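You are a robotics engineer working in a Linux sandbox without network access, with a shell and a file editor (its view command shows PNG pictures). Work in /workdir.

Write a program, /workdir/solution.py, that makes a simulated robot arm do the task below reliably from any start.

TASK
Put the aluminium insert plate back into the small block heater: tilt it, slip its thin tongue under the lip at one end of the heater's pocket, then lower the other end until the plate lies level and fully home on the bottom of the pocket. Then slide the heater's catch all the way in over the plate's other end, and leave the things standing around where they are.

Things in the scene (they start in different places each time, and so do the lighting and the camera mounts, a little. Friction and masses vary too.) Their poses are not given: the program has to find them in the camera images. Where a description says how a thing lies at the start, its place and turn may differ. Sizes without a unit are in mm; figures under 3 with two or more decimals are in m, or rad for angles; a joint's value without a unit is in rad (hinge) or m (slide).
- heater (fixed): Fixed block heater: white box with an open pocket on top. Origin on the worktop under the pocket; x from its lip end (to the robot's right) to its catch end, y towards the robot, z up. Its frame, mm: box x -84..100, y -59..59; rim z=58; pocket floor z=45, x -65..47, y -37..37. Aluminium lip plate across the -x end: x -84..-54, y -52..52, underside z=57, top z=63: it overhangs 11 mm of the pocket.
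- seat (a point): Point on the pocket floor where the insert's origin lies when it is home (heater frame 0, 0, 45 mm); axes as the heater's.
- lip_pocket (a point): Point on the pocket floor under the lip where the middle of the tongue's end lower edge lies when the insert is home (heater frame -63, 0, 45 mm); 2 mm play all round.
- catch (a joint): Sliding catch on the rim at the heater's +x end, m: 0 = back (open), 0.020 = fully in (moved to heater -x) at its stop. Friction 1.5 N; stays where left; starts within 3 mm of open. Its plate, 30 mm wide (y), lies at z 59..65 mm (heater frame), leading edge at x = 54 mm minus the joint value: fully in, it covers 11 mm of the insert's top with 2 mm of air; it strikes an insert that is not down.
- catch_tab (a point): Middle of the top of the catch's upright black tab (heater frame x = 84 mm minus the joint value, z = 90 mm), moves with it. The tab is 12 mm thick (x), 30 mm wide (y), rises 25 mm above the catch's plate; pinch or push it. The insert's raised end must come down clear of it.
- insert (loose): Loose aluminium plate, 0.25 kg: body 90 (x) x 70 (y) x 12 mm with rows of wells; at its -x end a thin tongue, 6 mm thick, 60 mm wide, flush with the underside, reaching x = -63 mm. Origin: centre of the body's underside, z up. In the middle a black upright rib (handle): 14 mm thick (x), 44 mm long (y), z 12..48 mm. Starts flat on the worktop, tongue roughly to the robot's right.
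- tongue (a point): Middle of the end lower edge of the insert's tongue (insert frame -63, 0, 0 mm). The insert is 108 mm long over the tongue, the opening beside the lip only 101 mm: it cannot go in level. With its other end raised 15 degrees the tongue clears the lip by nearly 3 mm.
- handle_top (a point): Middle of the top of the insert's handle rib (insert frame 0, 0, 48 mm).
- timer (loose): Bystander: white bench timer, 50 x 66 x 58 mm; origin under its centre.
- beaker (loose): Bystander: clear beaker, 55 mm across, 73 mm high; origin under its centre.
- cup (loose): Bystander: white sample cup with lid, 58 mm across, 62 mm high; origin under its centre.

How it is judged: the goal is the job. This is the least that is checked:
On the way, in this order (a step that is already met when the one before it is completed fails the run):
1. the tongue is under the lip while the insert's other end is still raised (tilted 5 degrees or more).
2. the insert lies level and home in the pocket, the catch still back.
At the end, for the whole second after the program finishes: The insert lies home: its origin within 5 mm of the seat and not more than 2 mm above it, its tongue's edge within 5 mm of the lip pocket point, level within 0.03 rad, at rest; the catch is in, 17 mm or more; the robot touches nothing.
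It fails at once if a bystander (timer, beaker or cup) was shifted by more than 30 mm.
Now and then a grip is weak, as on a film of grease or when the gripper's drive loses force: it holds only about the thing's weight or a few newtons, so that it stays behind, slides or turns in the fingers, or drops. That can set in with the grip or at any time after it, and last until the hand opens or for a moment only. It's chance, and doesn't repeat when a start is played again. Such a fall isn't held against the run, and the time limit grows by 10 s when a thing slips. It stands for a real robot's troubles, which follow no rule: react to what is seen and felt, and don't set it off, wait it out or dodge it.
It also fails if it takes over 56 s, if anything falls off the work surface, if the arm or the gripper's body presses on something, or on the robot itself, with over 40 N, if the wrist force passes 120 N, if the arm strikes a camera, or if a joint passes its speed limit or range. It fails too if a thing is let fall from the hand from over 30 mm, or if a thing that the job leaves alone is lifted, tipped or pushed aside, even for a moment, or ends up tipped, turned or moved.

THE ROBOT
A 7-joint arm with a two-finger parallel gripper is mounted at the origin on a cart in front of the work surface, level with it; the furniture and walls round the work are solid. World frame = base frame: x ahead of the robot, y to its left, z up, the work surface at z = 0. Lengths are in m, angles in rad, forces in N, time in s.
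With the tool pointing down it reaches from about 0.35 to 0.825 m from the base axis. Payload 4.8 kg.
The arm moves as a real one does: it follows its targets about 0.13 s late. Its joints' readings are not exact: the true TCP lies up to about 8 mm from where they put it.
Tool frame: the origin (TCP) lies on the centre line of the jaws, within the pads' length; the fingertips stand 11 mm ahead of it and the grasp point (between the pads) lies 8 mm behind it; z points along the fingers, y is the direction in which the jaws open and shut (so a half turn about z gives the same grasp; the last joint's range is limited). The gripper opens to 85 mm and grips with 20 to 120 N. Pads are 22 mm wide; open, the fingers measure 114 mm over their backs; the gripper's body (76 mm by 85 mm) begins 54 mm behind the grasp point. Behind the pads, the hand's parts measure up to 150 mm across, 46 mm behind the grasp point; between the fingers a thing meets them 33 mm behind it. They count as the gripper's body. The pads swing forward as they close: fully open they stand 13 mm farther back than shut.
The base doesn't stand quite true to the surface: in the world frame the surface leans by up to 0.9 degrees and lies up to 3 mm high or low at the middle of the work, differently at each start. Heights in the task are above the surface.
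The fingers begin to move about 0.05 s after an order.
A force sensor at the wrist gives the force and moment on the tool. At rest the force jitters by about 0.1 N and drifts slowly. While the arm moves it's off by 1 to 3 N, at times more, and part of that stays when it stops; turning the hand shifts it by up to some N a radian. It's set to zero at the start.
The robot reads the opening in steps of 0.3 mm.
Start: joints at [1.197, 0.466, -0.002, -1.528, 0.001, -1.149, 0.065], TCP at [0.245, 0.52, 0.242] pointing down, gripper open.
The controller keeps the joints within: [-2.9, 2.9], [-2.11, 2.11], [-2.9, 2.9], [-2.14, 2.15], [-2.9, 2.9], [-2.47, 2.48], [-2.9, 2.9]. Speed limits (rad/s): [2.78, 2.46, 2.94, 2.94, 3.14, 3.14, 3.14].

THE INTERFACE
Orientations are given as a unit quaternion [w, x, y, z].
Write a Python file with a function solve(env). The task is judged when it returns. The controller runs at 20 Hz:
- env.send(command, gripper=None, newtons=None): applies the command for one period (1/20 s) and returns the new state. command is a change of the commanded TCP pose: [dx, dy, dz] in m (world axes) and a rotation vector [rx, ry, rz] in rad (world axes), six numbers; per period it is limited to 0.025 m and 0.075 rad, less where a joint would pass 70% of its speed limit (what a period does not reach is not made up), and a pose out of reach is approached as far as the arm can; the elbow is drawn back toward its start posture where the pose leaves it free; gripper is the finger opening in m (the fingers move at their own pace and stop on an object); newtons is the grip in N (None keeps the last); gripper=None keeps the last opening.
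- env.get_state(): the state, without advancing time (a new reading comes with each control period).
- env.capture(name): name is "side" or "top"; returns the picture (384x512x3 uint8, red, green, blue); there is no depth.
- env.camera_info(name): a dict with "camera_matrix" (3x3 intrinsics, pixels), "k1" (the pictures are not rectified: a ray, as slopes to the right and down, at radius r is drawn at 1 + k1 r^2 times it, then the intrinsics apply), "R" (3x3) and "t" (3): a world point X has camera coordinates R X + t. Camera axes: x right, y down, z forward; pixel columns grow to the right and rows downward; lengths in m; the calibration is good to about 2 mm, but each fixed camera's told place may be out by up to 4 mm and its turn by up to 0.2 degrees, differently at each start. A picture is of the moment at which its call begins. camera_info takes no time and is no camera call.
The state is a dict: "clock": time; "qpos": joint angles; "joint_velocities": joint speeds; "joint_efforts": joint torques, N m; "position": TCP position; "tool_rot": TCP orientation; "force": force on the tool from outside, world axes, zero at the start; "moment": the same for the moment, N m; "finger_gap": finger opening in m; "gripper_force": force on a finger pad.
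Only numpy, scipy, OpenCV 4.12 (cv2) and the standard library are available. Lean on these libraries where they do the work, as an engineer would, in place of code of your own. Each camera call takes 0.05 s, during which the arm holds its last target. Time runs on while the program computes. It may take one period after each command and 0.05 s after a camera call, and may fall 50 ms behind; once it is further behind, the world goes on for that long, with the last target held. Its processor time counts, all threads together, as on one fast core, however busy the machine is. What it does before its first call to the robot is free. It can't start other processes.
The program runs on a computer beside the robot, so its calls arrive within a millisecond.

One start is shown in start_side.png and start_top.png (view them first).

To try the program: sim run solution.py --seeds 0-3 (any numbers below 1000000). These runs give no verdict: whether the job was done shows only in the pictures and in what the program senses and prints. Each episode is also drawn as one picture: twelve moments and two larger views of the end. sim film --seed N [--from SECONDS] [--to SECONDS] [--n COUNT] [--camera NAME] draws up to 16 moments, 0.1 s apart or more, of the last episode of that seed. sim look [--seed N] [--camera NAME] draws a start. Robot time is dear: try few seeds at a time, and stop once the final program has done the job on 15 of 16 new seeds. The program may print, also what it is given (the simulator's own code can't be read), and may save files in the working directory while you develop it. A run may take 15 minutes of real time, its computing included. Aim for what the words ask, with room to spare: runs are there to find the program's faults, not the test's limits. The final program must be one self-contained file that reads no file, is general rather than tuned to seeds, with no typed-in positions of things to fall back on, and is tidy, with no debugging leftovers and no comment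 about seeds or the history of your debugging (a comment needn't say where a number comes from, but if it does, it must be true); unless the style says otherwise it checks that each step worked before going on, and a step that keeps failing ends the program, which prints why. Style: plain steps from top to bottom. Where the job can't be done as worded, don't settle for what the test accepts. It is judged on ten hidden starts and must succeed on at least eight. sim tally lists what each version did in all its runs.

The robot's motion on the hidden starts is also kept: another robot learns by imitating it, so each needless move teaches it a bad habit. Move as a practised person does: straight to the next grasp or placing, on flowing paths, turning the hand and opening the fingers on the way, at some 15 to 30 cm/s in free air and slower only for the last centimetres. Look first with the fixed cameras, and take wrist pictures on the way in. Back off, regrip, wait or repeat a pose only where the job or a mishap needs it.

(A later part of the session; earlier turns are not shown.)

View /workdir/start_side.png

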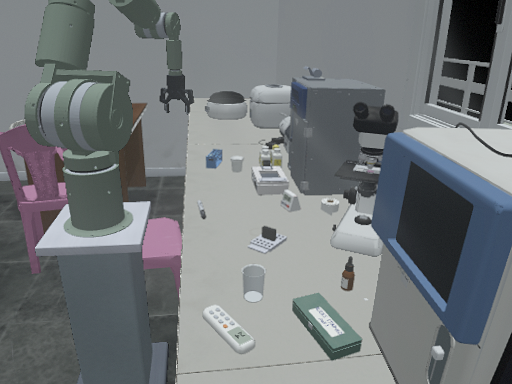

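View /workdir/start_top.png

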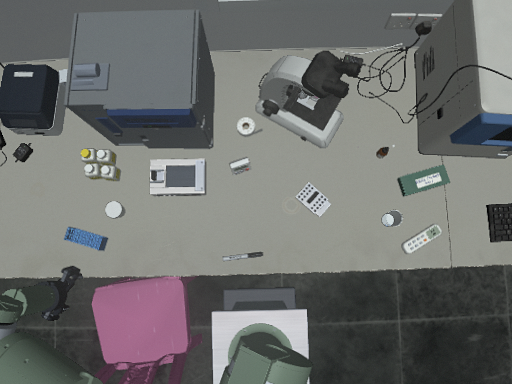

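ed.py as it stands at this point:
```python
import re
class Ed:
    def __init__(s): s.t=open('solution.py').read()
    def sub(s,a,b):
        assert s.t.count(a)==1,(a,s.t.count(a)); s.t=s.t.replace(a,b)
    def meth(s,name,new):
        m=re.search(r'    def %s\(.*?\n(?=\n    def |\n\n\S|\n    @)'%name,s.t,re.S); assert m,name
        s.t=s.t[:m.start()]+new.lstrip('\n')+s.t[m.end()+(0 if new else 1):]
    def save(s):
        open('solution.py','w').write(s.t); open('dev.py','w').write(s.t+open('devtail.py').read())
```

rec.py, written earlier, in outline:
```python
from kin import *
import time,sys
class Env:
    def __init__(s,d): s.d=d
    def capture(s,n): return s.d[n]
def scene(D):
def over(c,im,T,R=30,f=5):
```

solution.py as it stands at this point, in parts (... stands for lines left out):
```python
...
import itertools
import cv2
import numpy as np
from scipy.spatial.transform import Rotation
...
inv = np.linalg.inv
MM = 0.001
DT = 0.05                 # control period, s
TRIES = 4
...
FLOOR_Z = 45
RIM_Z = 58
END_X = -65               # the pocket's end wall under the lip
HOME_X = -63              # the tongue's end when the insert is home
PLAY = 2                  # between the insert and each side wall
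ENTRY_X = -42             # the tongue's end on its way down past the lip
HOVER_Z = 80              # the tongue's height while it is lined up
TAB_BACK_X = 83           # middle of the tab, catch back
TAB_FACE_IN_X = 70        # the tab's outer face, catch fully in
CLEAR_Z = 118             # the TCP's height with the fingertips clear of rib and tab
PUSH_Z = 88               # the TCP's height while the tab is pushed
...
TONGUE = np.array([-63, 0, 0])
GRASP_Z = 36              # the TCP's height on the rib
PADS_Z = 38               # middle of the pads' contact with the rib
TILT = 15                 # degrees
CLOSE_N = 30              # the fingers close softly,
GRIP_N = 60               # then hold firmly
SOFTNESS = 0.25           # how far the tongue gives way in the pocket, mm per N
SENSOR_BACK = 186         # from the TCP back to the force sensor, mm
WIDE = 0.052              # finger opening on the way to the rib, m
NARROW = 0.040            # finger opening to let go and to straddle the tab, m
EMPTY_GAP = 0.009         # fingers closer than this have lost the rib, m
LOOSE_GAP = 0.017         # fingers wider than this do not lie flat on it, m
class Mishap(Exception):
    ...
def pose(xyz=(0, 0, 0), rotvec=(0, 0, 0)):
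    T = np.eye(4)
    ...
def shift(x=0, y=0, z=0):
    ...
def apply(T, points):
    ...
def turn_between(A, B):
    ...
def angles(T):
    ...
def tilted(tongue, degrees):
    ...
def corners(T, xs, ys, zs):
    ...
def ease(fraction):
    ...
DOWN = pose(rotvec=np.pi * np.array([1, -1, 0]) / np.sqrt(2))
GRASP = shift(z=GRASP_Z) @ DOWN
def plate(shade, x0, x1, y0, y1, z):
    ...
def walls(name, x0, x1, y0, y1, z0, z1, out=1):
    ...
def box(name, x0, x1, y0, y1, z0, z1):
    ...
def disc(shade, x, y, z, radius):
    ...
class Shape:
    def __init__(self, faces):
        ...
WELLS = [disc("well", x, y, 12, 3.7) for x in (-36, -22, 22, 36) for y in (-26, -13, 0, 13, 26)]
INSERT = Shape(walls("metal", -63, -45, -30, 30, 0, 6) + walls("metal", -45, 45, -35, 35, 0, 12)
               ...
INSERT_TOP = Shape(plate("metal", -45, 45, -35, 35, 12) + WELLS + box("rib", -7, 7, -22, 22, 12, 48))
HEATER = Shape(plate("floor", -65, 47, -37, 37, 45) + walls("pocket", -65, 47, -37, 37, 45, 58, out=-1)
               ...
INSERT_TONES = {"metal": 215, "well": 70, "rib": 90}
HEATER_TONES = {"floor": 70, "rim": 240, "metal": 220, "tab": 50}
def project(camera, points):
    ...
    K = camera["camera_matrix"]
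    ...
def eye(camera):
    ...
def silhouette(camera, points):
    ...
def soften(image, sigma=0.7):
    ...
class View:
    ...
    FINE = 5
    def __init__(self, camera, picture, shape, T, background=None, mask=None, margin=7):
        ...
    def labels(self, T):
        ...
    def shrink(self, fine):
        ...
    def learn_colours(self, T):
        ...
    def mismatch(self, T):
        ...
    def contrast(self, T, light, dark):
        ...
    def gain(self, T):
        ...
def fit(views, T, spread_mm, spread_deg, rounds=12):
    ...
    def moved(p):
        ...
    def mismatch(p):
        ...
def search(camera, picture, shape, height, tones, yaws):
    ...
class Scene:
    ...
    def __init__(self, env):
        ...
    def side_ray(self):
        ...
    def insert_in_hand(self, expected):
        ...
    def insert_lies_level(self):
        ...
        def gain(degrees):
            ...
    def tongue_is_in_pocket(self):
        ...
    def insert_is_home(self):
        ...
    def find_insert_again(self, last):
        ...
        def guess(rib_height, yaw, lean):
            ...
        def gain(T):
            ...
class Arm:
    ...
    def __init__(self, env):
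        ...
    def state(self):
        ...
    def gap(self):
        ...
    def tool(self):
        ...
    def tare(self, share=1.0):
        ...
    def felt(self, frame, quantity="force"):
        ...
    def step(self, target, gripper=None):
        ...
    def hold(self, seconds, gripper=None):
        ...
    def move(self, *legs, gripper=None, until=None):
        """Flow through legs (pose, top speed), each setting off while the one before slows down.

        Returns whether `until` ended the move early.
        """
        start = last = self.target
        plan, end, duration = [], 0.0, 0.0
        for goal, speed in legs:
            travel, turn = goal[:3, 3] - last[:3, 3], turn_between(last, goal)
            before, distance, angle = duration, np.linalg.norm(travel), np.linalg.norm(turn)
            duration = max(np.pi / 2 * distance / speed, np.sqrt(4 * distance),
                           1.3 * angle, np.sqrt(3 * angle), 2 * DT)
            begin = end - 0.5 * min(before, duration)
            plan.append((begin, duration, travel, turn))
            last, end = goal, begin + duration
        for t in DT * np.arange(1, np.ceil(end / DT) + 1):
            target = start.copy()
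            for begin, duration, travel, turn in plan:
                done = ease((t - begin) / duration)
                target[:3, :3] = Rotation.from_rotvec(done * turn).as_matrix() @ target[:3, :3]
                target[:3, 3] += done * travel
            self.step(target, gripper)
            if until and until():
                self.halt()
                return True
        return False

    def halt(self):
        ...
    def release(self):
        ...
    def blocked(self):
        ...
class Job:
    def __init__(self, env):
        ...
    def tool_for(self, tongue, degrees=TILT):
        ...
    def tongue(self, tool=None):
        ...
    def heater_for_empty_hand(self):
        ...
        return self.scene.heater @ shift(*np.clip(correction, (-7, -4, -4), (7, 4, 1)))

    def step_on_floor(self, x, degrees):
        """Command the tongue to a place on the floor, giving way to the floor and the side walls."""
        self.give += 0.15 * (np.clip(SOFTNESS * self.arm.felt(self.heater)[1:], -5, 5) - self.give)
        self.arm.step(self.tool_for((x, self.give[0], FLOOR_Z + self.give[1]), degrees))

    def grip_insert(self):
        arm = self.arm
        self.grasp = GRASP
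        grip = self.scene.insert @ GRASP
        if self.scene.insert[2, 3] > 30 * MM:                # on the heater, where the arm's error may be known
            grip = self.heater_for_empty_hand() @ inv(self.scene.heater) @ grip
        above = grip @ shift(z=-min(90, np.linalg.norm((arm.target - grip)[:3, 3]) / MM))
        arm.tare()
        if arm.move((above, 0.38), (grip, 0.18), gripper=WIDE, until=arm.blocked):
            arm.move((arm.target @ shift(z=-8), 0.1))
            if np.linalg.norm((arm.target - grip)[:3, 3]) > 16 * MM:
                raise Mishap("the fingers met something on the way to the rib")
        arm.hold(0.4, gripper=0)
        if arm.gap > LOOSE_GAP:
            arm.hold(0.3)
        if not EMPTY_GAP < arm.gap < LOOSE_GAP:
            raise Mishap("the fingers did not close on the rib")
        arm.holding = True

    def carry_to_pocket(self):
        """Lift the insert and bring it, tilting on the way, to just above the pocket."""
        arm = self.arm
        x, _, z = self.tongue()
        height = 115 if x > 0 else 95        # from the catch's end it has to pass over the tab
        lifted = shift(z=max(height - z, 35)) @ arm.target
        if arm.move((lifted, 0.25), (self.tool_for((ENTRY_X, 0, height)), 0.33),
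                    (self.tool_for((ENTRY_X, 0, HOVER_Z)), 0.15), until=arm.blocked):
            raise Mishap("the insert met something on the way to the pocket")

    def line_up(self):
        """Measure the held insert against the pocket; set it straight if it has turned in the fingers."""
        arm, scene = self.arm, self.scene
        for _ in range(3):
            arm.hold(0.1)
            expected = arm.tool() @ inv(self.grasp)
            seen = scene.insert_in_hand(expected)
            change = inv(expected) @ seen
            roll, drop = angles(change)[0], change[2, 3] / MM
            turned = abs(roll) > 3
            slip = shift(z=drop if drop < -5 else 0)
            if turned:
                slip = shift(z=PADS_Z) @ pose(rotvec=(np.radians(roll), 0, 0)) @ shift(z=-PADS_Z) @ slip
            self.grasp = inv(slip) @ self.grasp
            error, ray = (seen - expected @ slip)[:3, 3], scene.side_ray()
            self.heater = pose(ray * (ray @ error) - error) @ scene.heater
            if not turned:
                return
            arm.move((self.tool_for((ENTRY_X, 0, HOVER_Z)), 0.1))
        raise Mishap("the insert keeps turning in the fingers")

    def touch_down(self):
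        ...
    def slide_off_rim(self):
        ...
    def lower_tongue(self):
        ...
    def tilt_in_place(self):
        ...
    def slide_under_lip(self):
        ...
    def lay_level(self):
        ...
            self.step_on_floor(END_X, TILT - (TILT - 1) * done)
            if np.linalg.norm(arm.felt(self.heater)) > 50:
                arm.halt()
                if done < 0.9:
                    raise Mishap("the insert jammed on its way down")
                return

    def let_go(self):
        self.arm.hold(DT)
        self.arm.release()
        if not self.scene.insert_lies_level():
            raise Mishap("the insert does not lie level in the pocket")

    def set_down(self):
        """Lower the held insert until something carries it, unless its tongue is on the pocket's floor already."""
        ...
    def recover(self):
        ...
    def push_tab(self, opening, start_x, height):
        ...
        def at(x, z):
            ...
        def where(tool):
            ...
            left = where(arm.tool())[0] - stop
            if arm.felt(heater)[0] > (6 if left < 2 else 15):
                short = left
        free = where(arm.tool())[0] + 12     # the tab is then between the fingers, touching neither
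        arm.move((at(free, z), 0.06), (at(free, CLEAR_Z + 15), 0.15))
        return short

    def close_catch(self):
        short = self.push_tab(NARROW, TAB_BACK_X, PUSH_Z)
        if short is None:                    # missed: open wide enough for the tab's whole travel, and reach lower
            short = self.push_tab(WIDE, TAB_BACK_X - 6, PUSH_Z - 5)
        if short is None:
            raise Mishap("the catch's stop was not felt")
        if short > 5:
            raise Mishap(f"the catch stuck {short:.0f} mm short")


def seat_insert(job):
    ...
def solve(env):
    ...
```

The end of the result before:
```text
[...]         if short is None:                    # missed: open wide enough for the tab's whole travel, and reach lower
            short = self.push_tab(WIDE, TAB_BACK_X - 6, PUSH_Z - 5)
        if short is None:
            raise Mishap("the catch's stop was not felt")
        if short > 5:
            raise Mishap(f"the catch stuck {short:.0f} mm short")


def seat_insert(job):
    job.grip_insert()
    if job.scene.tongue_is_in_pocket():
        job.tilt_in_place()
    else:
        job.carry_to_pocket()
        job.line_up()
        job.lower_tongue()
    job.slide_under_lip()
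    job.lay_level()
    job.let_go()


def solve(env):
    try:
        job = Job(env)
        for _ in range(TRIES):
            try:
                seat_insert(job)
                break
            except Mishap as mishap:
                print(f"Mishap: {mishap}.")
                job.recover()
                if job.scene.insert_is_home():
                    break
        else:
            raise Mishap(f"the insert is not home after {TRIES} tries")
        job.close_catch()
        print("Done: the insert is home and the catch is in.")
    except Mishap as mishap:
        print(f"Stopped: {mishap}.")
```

```bash
cd /workdir; export OMP_NUM_THREADS=1; python3 - <<'E'
from ed import *
e=Ed()
e.sub("1.3 * angle","1.5 * angle")
e.sub("            if not turned:\n","            if not turned and drop > -12:\n")
e.sub("set it straight if it has turned in the fingers.","set it right if it has slipped in the fingers.")
e.sub("keeps turning in","keeps slipping in")
e.sub('''    def grip_insert(self):
''','''    def grip_insert(self):
        """Reach for the rib and pinch it across its thickness, which squares the insert to the hand."""
''')
e.sub('''    def let_go(self):
''','''    def let_go(self):
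        """Open the fingers and check that the insert is down."""
''')
e.sub('''    def close_catch(self):
''','''    def close_catch(self):
        """Slide the catch in, and check that its stop is felt where it should be."""
''')
e.save()
from rec import *
for f in sorted(glob.glob('data/r*')):
    D=pickle.load(open(f,'rb')); s=scene(D); P=D['pics']; I=s.insert
    sc=[search(s.top,im,INSERT,.012,INSERT_TONES,np.radians(np.arange(12,169,6)))[1] for im in(P[0][2],s.empty_top)]
    s.env=Env({'top':P[0][2],'side':P[1][2]})
    try: s.find_insert_again(I[:3,3]+[0,.04,.1])
    except Mishap as m: print(m)
    r=inv(I)@s.insert; print(f,'%.2f %.2f'%tuple(sc),r[:3,3]*1e3,angles(r))
E
awk 'length>120' solution.py
```

```text
data/r391_-291.pkl 0.69 0.31 [-0. -0.  0.] [0. 0. 0.]
data/r407_267.pkl 0.78 0.30 [-0.1  0.   0. ] [ 0.  0. -0.]
data/r430_219.pkl 0.63 0.32 [0. 0. 0.] [0. 0. 0.]
the insert does not lie rib up
data/r432_-172.pkl 0.68 0.31 [ 75.5 156.3 -28.1] [-80.    0.2 -65.5]
data/r462_-318.pkl 0.77 0.30 [-0.1  0.1  0. ] [0. 0. 0.]
the insert does not lie rib up
data/r475_-184.pkl 0.71 0.30 [-131.5  116.2   33.2] [-73.5  -1.1 -44.7]
data/r488_242.pkl 0.74 0.31 [-90.4  32.8   2.5] [1.6 0.4 2.2]
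data/r489_-123.pkl 0.68 0.29 [0. 0. 0.] [ 0.  0. -0.]
data/r514_60.pkl 0.71 0.31 [0.1 0.  0. ] [0. 0. 0.]
the insert does not lie rib up
data/r515_-201.pkl 0.72 0.31 [ 58.2  20.  -61.2] [-68.7  -7.7 173.7]
data/r517_152.pkl 0.75 0.31 [0. 0. 0.] [0. 0. 0.]
data/r532_28.pkl 0.60 0.31 [0. 0. 0.] [0. 0. 0.]
the insert does not lie rib up
data/r561_202.pkl 0.79 0.32 [113.2  15.2 -54.2] [  5.3 -41.8 178.3]
data/r562_-263.pkl 0.68 0.31 [0. 0. 0.] [0. 0. 0.]
data/r576_307.pkl 0.70 0.30 [0. 0. 0.] [ 0.  0. -0.]
the insert does not lie rib up
data/r594_-210.pkl 0.75 0.30 [111.6 150.3  74.2] [ 18.7   4.4 104.8]
data/r599_193.pkl 0.76 0.31 [0.  0.1 0. ] [ 0.   0.  -0.1]
```

```bash
cd /workdir; OMP_NUM_THREADS=1 python3 - <<'E'
from rec import *
o=[]
for f in sorted(glob.glob('data/r*')):
    D=pickle.load(open(f,'rb')); s=scene(D); P=D['pics']
    I=search(s.top,P[0][2],INSERT,.012,INSERT_TONES,np.radians(np.arange(12,169,6)))[0]; I=fit([View(s.top,P[0][2],INSERT,I)],I,(10,10,0),(0,0,10))
    s.env=Env({'top':P[0][2],'side':P[1][2]})
    try: s.find_insert_again(I[:3,3]+[0,.04,.1])
    except Mishap as m: print(f,m)
    o.append(np.linalg.norm((s.insert-I)[:3,3])*1e3)
print(np.array(o))
E
sim run solution.py --seeds 100-107 > log1; cat log1
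```

```text
[0.  0.1 0.  0.1 0.1 0.1 0.  0.1 0.1 0.1 0.  0.  0.1 0.  0.1 0.  0.1]
seed 100: ran (14.71 s, 0.21 s of it while the program computed)
  peaks (forces smoothed over 0.04 s; joint_speed as a share of its limit): {'wrist_N': 28.09, 'joint_speed': 0.29}
  printed:
    Done: the insert is home and the catch is in.
seed 101: ran (16.23 s, 0.23 s of it while the program computed)
  peaks (forces smoothed over 0.04 s; joint_speed as a share of its limit): {'wrist_N': 21.11, 'joint_speed': 0.3}
  printed:
    Done: the insert is home and the catch is in.
seed 102: ran (20.42 s, 1.52 s of it while the program computed)
  peaks (forces smoothed over 0.04 s; joint_speed as a share of its limit): {'wrist_N': 37.4, 'joint_speed': 0.37}
  printed:
    Mishap: the insert met something on the way to the pocket.
    Done: the insert is home and the catch is in.
seed 103: ran (16.79 s, 0.29 s of it while the program computed)
  peaks (forces smoothed over 0.04 s; joint_speed as a share of its limit): {'wrist_N': 14.55, 'joint_speed': 0.38}
  printed:
    Done: the insert is home and the catch is in.
seed 104: ran (14.38 s, 0.23 s of it while the program computed)
  peaks (forces smoothed over 0.04 s; joint_speed as a share of its limit): {'wrist_N': 19.82, 'joint_speed': 0.33}
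  printed:
    Done: the insert is home and the catch is in.
seed 105: ran (14.1 s, 0.2 s of it while the program computed)
  peaks (forces smoothed over 0.04 s; joint_speed as a share of its limit): {'wrist_N': 26.39, 'joint_speed': 0.33}
  printed:
    Done: the insert is home and the catch is in.
seed 106: ran (16.08 s, 0.18 s of it while the program computed)
  peaks (forces smoothed over 0.04 s; joint_speed as a share of its limit): {'wrist_N': 20.4, 'joint_speed': 0.3}
  printed:
    Done: the insert is home and the catch is in.
seed 107: ran (14.77 s, 0.22 s of it while the program computed)
  peaks (forces smoothed over 0.04 s; joint_speed as a share of its limit): {'wrist_N': 37.49, 'joint_speed': 0.29}
  printed:
    Done: the insert is home and the catch is in.
seed 100 drawn, picture: /workdir/pics/film_65_100.png
seed 101 drawn, picture: /workdir/pics/film_65_101.png
seed 102 drawn, picture: /workdir/pics/film_65_102.png
seed 103 drawn, picture: /workdir/pics/film_65_103.png
seed 104 drawn, picture: /workdir/pics/film_65_104.png
seed 105 drawn, picture: /workdir/pics/film_65_105.png
seed 106 drawn, picture: /workdir/pics/film_65_106.png
seed 107 drawn, picture: /workdir/pics/film_65_107.png
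8 run
```

```bash
cd /workdir; sim film --seed 102 --from 2.5 --to 7 --n 16 --camera side | tee o; cp $(grep -o '/workdir/pics/[^ ]*png' o) pics/f.png
```

View /workdir/pics/f.png

View /workdir/pics/film_65_102.png

```text
picture: /workdir/pics/part_0_102.png
```

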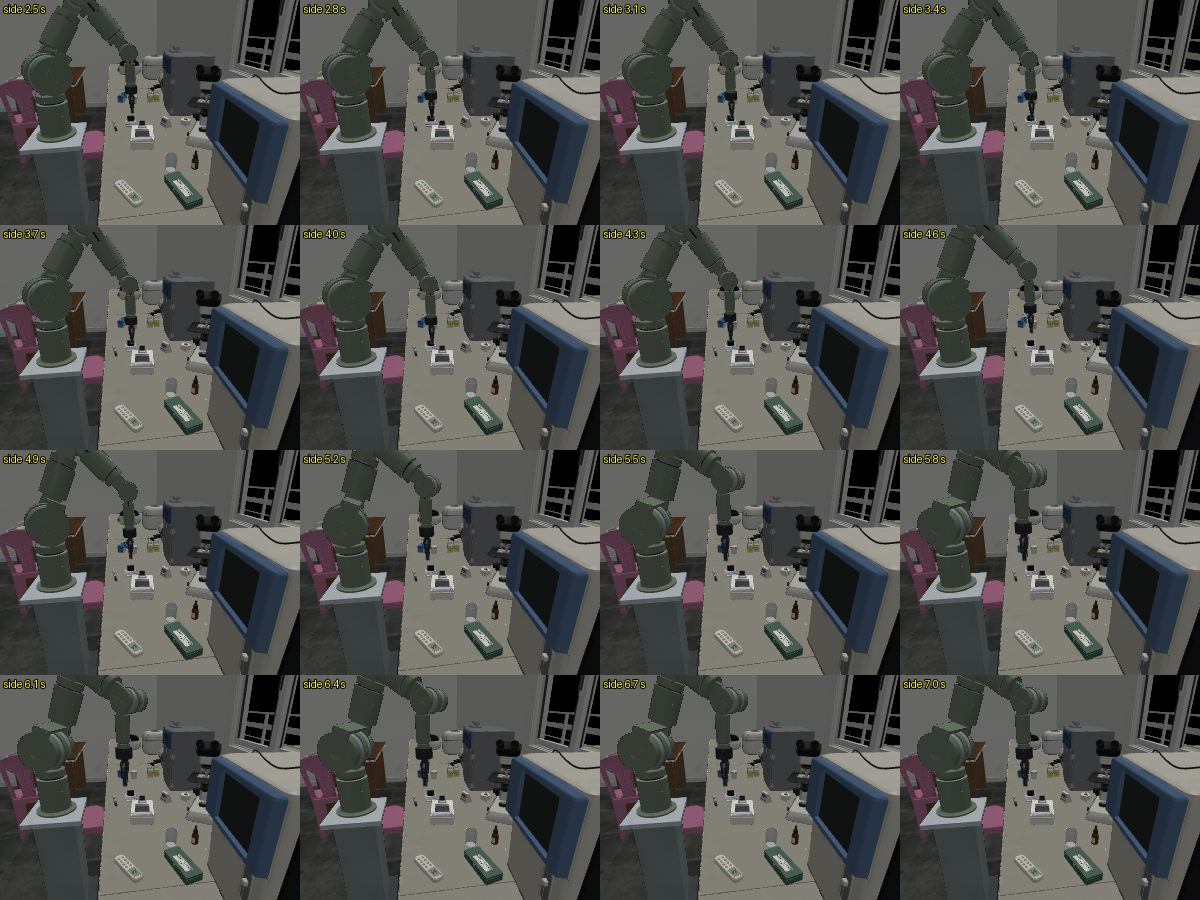

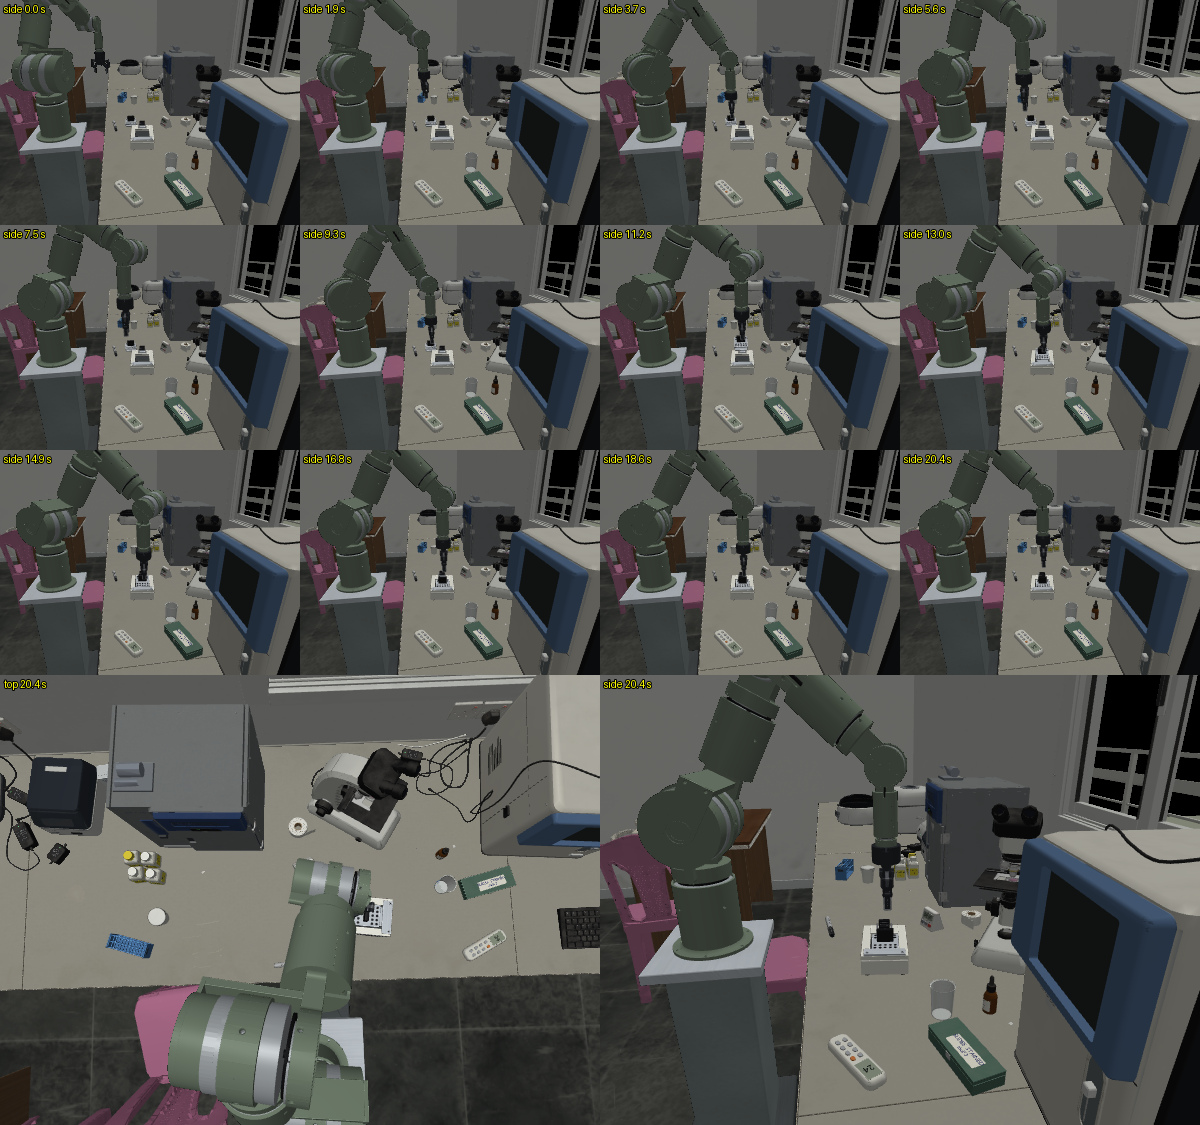

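```bash
cd /workdir; python3 - <<'E'
from ed import *
e=Ed()
e.sub("HOVER_Z)), 0.15), until=arm.blocked):","HOVER_Z)), 0.15),\n                    until=lambda: self.tongue()[2] > z + 3 and arm.blocked()):     # once it is off the ground")
e.save()
E
sim run solution.py --seeds 102,200-207 > log1; grep -v "drawn\|printed" log1 | sed 's/peaks.*: {/{/'
```

```text
seed 102: ran (14.06 s, 0.21 s of it while the program computed)
  {'wrist_N': 37.28, 'joint_speed': 0.41}
    Done: the insert is home and the catch is in.
seed 200: ran (15.92 s, 0.17 s of it while the program computed)
  {'wrist_N': 19.77, 'joint_speed': 0.33}
    Mishap: the insert slipped out of the fingers.
    Done: the insert is home and the catch is in.
seed 201: ran (15.06 s, 0.21 s of it while the program computed)
  {'wrist_N': 28.53, 'joint_speed': 0.26}
    Done: the insert is home and the catch is in.
seed 202: ran (13.82 s, 0.23 s of it while the program computed)
  {'wrist_N': 25.3, 'joint_speed': 0.36}
    Done: the insert is home and the catch is in.
seed 203: ran (14.39 s, 0.19 s of it while the program computed)
  {'wrist_N': 41.09, 'joint_speed': 0.33}
    Done: the insert is home and the catch is in.
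seed 204: ran (13.64 s, 0.14 s of it while the program computed)
  {'wrist_N': 25.89, 'joint_speed': 0.36}
    Done: the insert is home and the catch is in.
seed 205: ran (16.0 s, 0.25 s of it while the program computed)
  {'wrist_N': 30.58, 'joint_speed': 0.38}
    Done: the insert is home and the catch is in.
seed 206: ran (14.27 s, 0.17 s of it while the program computed)
  {'wrist_N': 19.12, 'joint_speed': 0.25}
    Done: the insert is home and the catch is in.
seed 207: ran (15.49 s, 0.24 s of it while the program computed)
  {'wrist_N': 38.23, 'joint_speed': 0.33}
    Done: the insert is home and the catch is in.
9 run
```

```bash
cd /workdir; sim run solution.py --seeds 208-215 > log2; grep -v "drawn\|printed" log2 | sed 's/peaks.*: {/{/'; python3 - <<'E'
import re,cv2,numpy as np
F=re.findall(r'seed (2\d\d) drawn, picture: (\S+)',open('log1').read()+open('log2').read())
A=[];B=[]
for s,f in F:
    im=cv2.imread(f); a=cv2.resize(im[830:1030,790:1010],None,fx=2,fy=2,interpolation=cv2.INTER_CUBIC); cv2.putText(a,s,(5,25),0,.8,(0,0,255),2); A.append(a)
    b=im[790:1000,70:530].copy(); cv2.putText(b,s,(5,25),0,.8,(0,0,255),2); B.append(b)
for n,X in(('z',A),('p',B)): cv2.imwrite(f'pics/{n}.png',np.vstack([np.hstack(X[i:i+4]) for i in range(0,16,4)]))
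E
```

View /workdir/pics/z.png

View /workdir/pics/p.png

```text
seed 208: ran (14.87 s, 0.23 s of it while the program computed)
  {'wrist_N': 32.18, 'joint_speed': 0.29}
    Done: the insert is home and the catch is in.
seed 209: ran (15.92 s, 0.23 s of it while the program computed)
  {'wrist_N': 22.21, 'joint_speed': 0.29}
    Done: the insert is home and the catch is in.
seed 210: ran (15.34 s, 0.19 s of it while the program computed)
  {'wrist_N': 17.37, 'joint_speed': 0.27}
    Done: the insert is home and the catch is in.
seed 211: ran (14.94 s, 0.24 s of it while the program computed)
  {'wrist_N': 34.07, 'joint_speed': 0.32}
    Done: the insert is home and the catch is in.
seed 212: ran (16.67 s, 0.23 s of it while the program computed)
  {'wrist_N': 28.88, 'joint_speed': 0.31}
    Done: the insert is home and the catch is in.
seed 213: ran (16.61 s, 0.16 s of it while the program computed)
  {'wrist_N': 20.73, 'joint_speed': 0.29}
    Done: the insert is home and the catch is in.
seed 214: ran (15.47 s, 0.23 s of it while the program computed)
  {'wrist_N': 32.96, 'joint_speed': 0.4}
    Done: the insert is home and the catch is in.
seed 215: ran (13.92 s, 0.23 s of it while the program computed)
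  {'wrist_N': 31.12, 'joint_speed': 0.36}
    Done: the insert is home and the catch is in.
8 run
```

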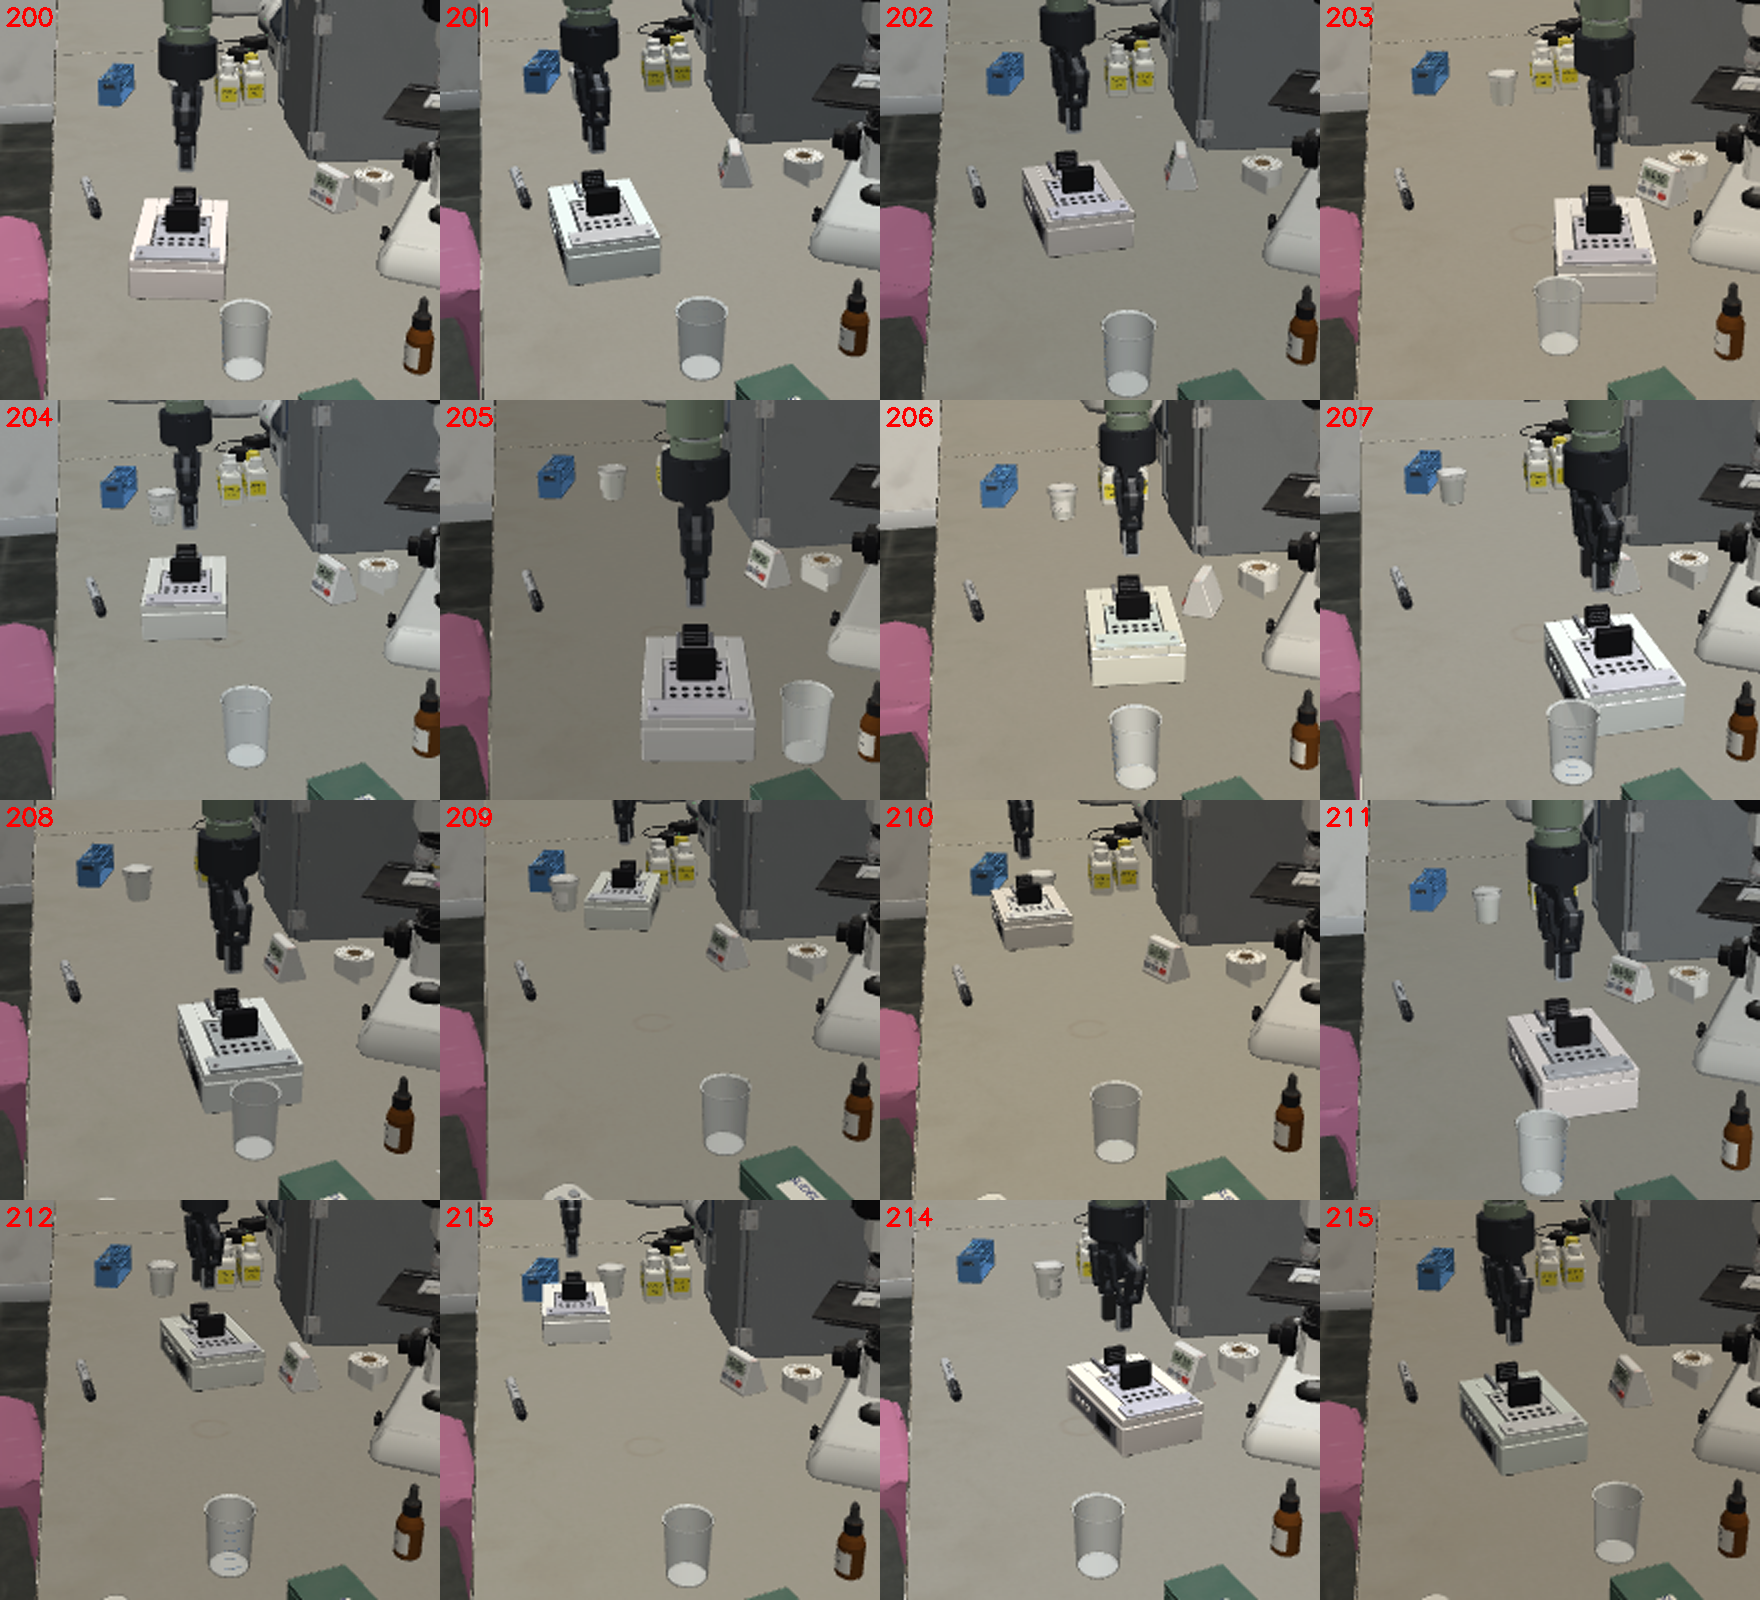

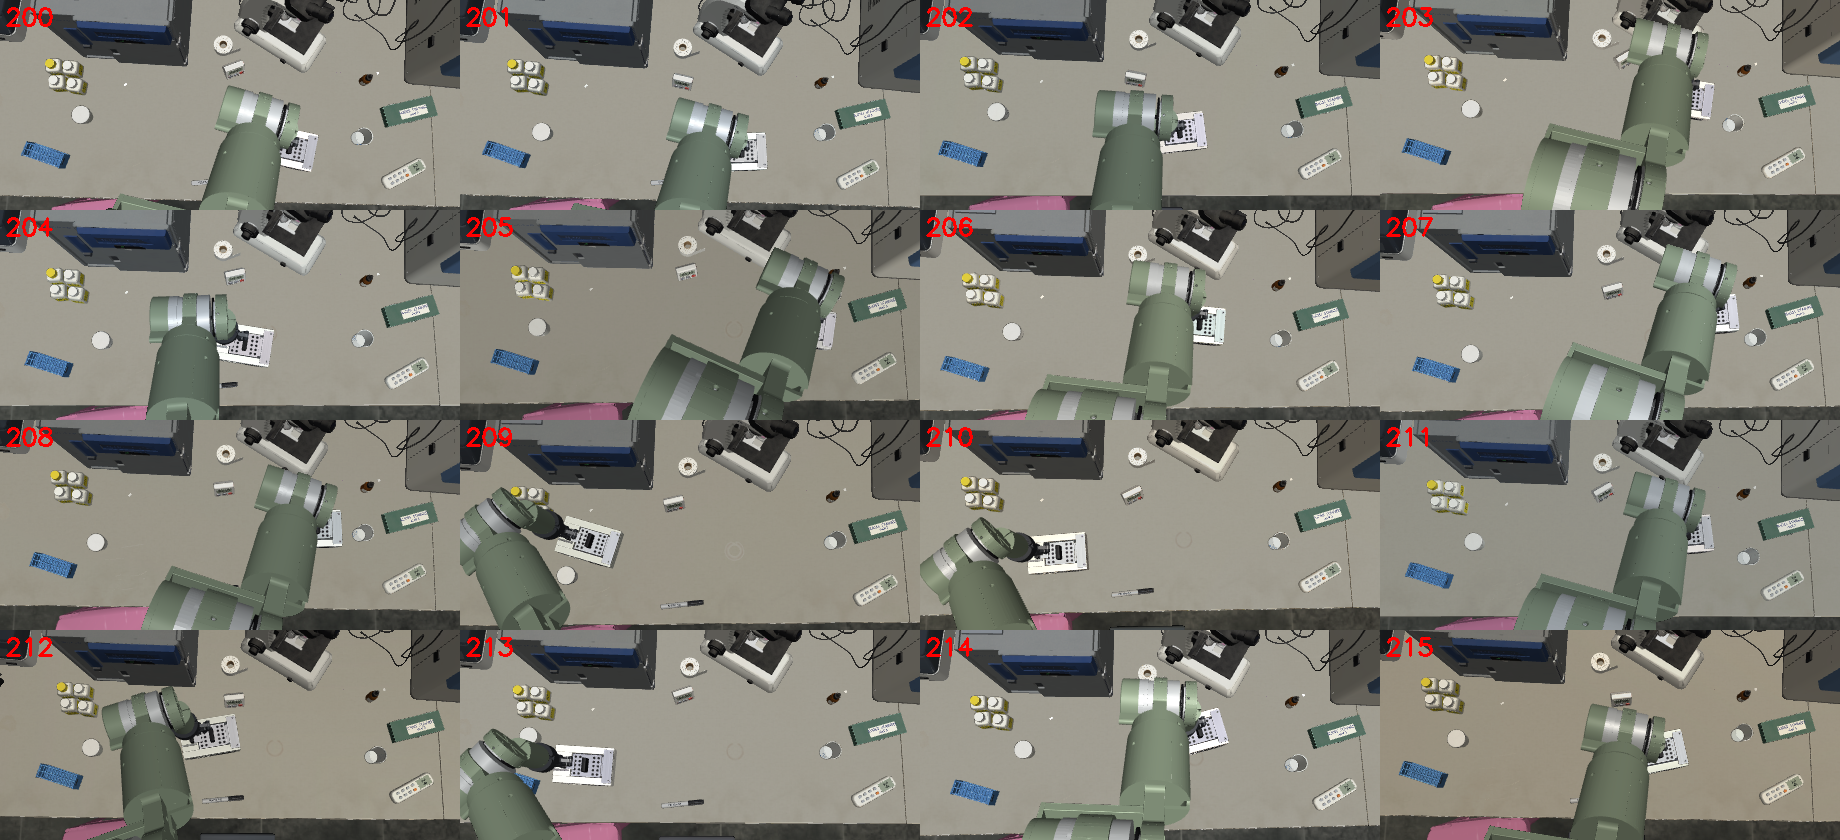

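```bash
cd /workdir; mkdir -p dev; mv *.py log* o data rec dev/ && mv dev/solution.py .; grep -niE "seed|debug|open\(|pickle|todo" solution.py; awk 'length>120' solution.py; for n in $(grep -oE '^[A-Z_]+ =|def [a-z_]+' solution.py | sed 's/def //;s/ =//'); do [ $(grep -cw -- $n solution.py) -lt 2 ] && echo unused $n; done; wc -l solution.py; sim tally | tail -30
```

```text
797 solution.py
versions 1-2: 12 runs
version 3, e.py: 2 runs, on seeds 0-1; peak wrist force 51 N, highest fall 0 mm, largest shift of a thing to be left alone 0 mm
version 4, e.py: 1 runs, on seeds 0; peak wrist force 1 N, highest fall 0 mm, largest shift of a thing to be left alone 0 mm
version 5, dev.py: 4 runs, on seeds 0-3; peak wrist force 102 N, highest fall 0 mm, largest shift of a thing to be left alone 0 mm
version 6, dev.py: 6 runs, on seeds 0-5; peak wrist force 110 N, highest fall 1 mm, largest shift of a thing to be left alone 0 mm
version 7, dev.py: 4 runs, on seeds 3-6; peak wrist force 22 N, highest fall 1 mm, largest shift of a thing to be left alone 0 mm
version 8, dev.py: 10 runs, on seeds 7-16; peak wrist force 33 N, highest fall 0 mm, largest shift of a thing to be left alone 0 mm
version 9, e.py: 8 runs, on seeds 7-13,15; peak wrist force 33 N, highest fall 65 mm, largest shift of a thing to be left alone 0 mm
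version 10, e.py: 5 runs, on seeds 0-3,10; peak wrist force 25 N, highest fall 3 mm, largest shift of a thing to be left alone 0 mm
version 11, e.py: 3 runs, on seeds 0,2,4; peak wrist force 31 N, highest fall 87 mm, largest shift of a thing to be left alone 0 mm
version 12, e.py: 2 runs, on seeds 3,6; peak wrist force 19 N, highest fall 0 mm, largest shift of a thing to be left alone 0 mm
version 13, solution.py: 8 runs, on seeds 100-107; peak wrist force 38 N, highest fall 0 mm, largest shift of a thing to be left alone 0 mm
version 14, solution.py as it stands: 17 runs, on seeds 102,200-215; peak wrist force 41 N, highest fall 1 mm, largest shift of a thing to be left alone 0 mm
```

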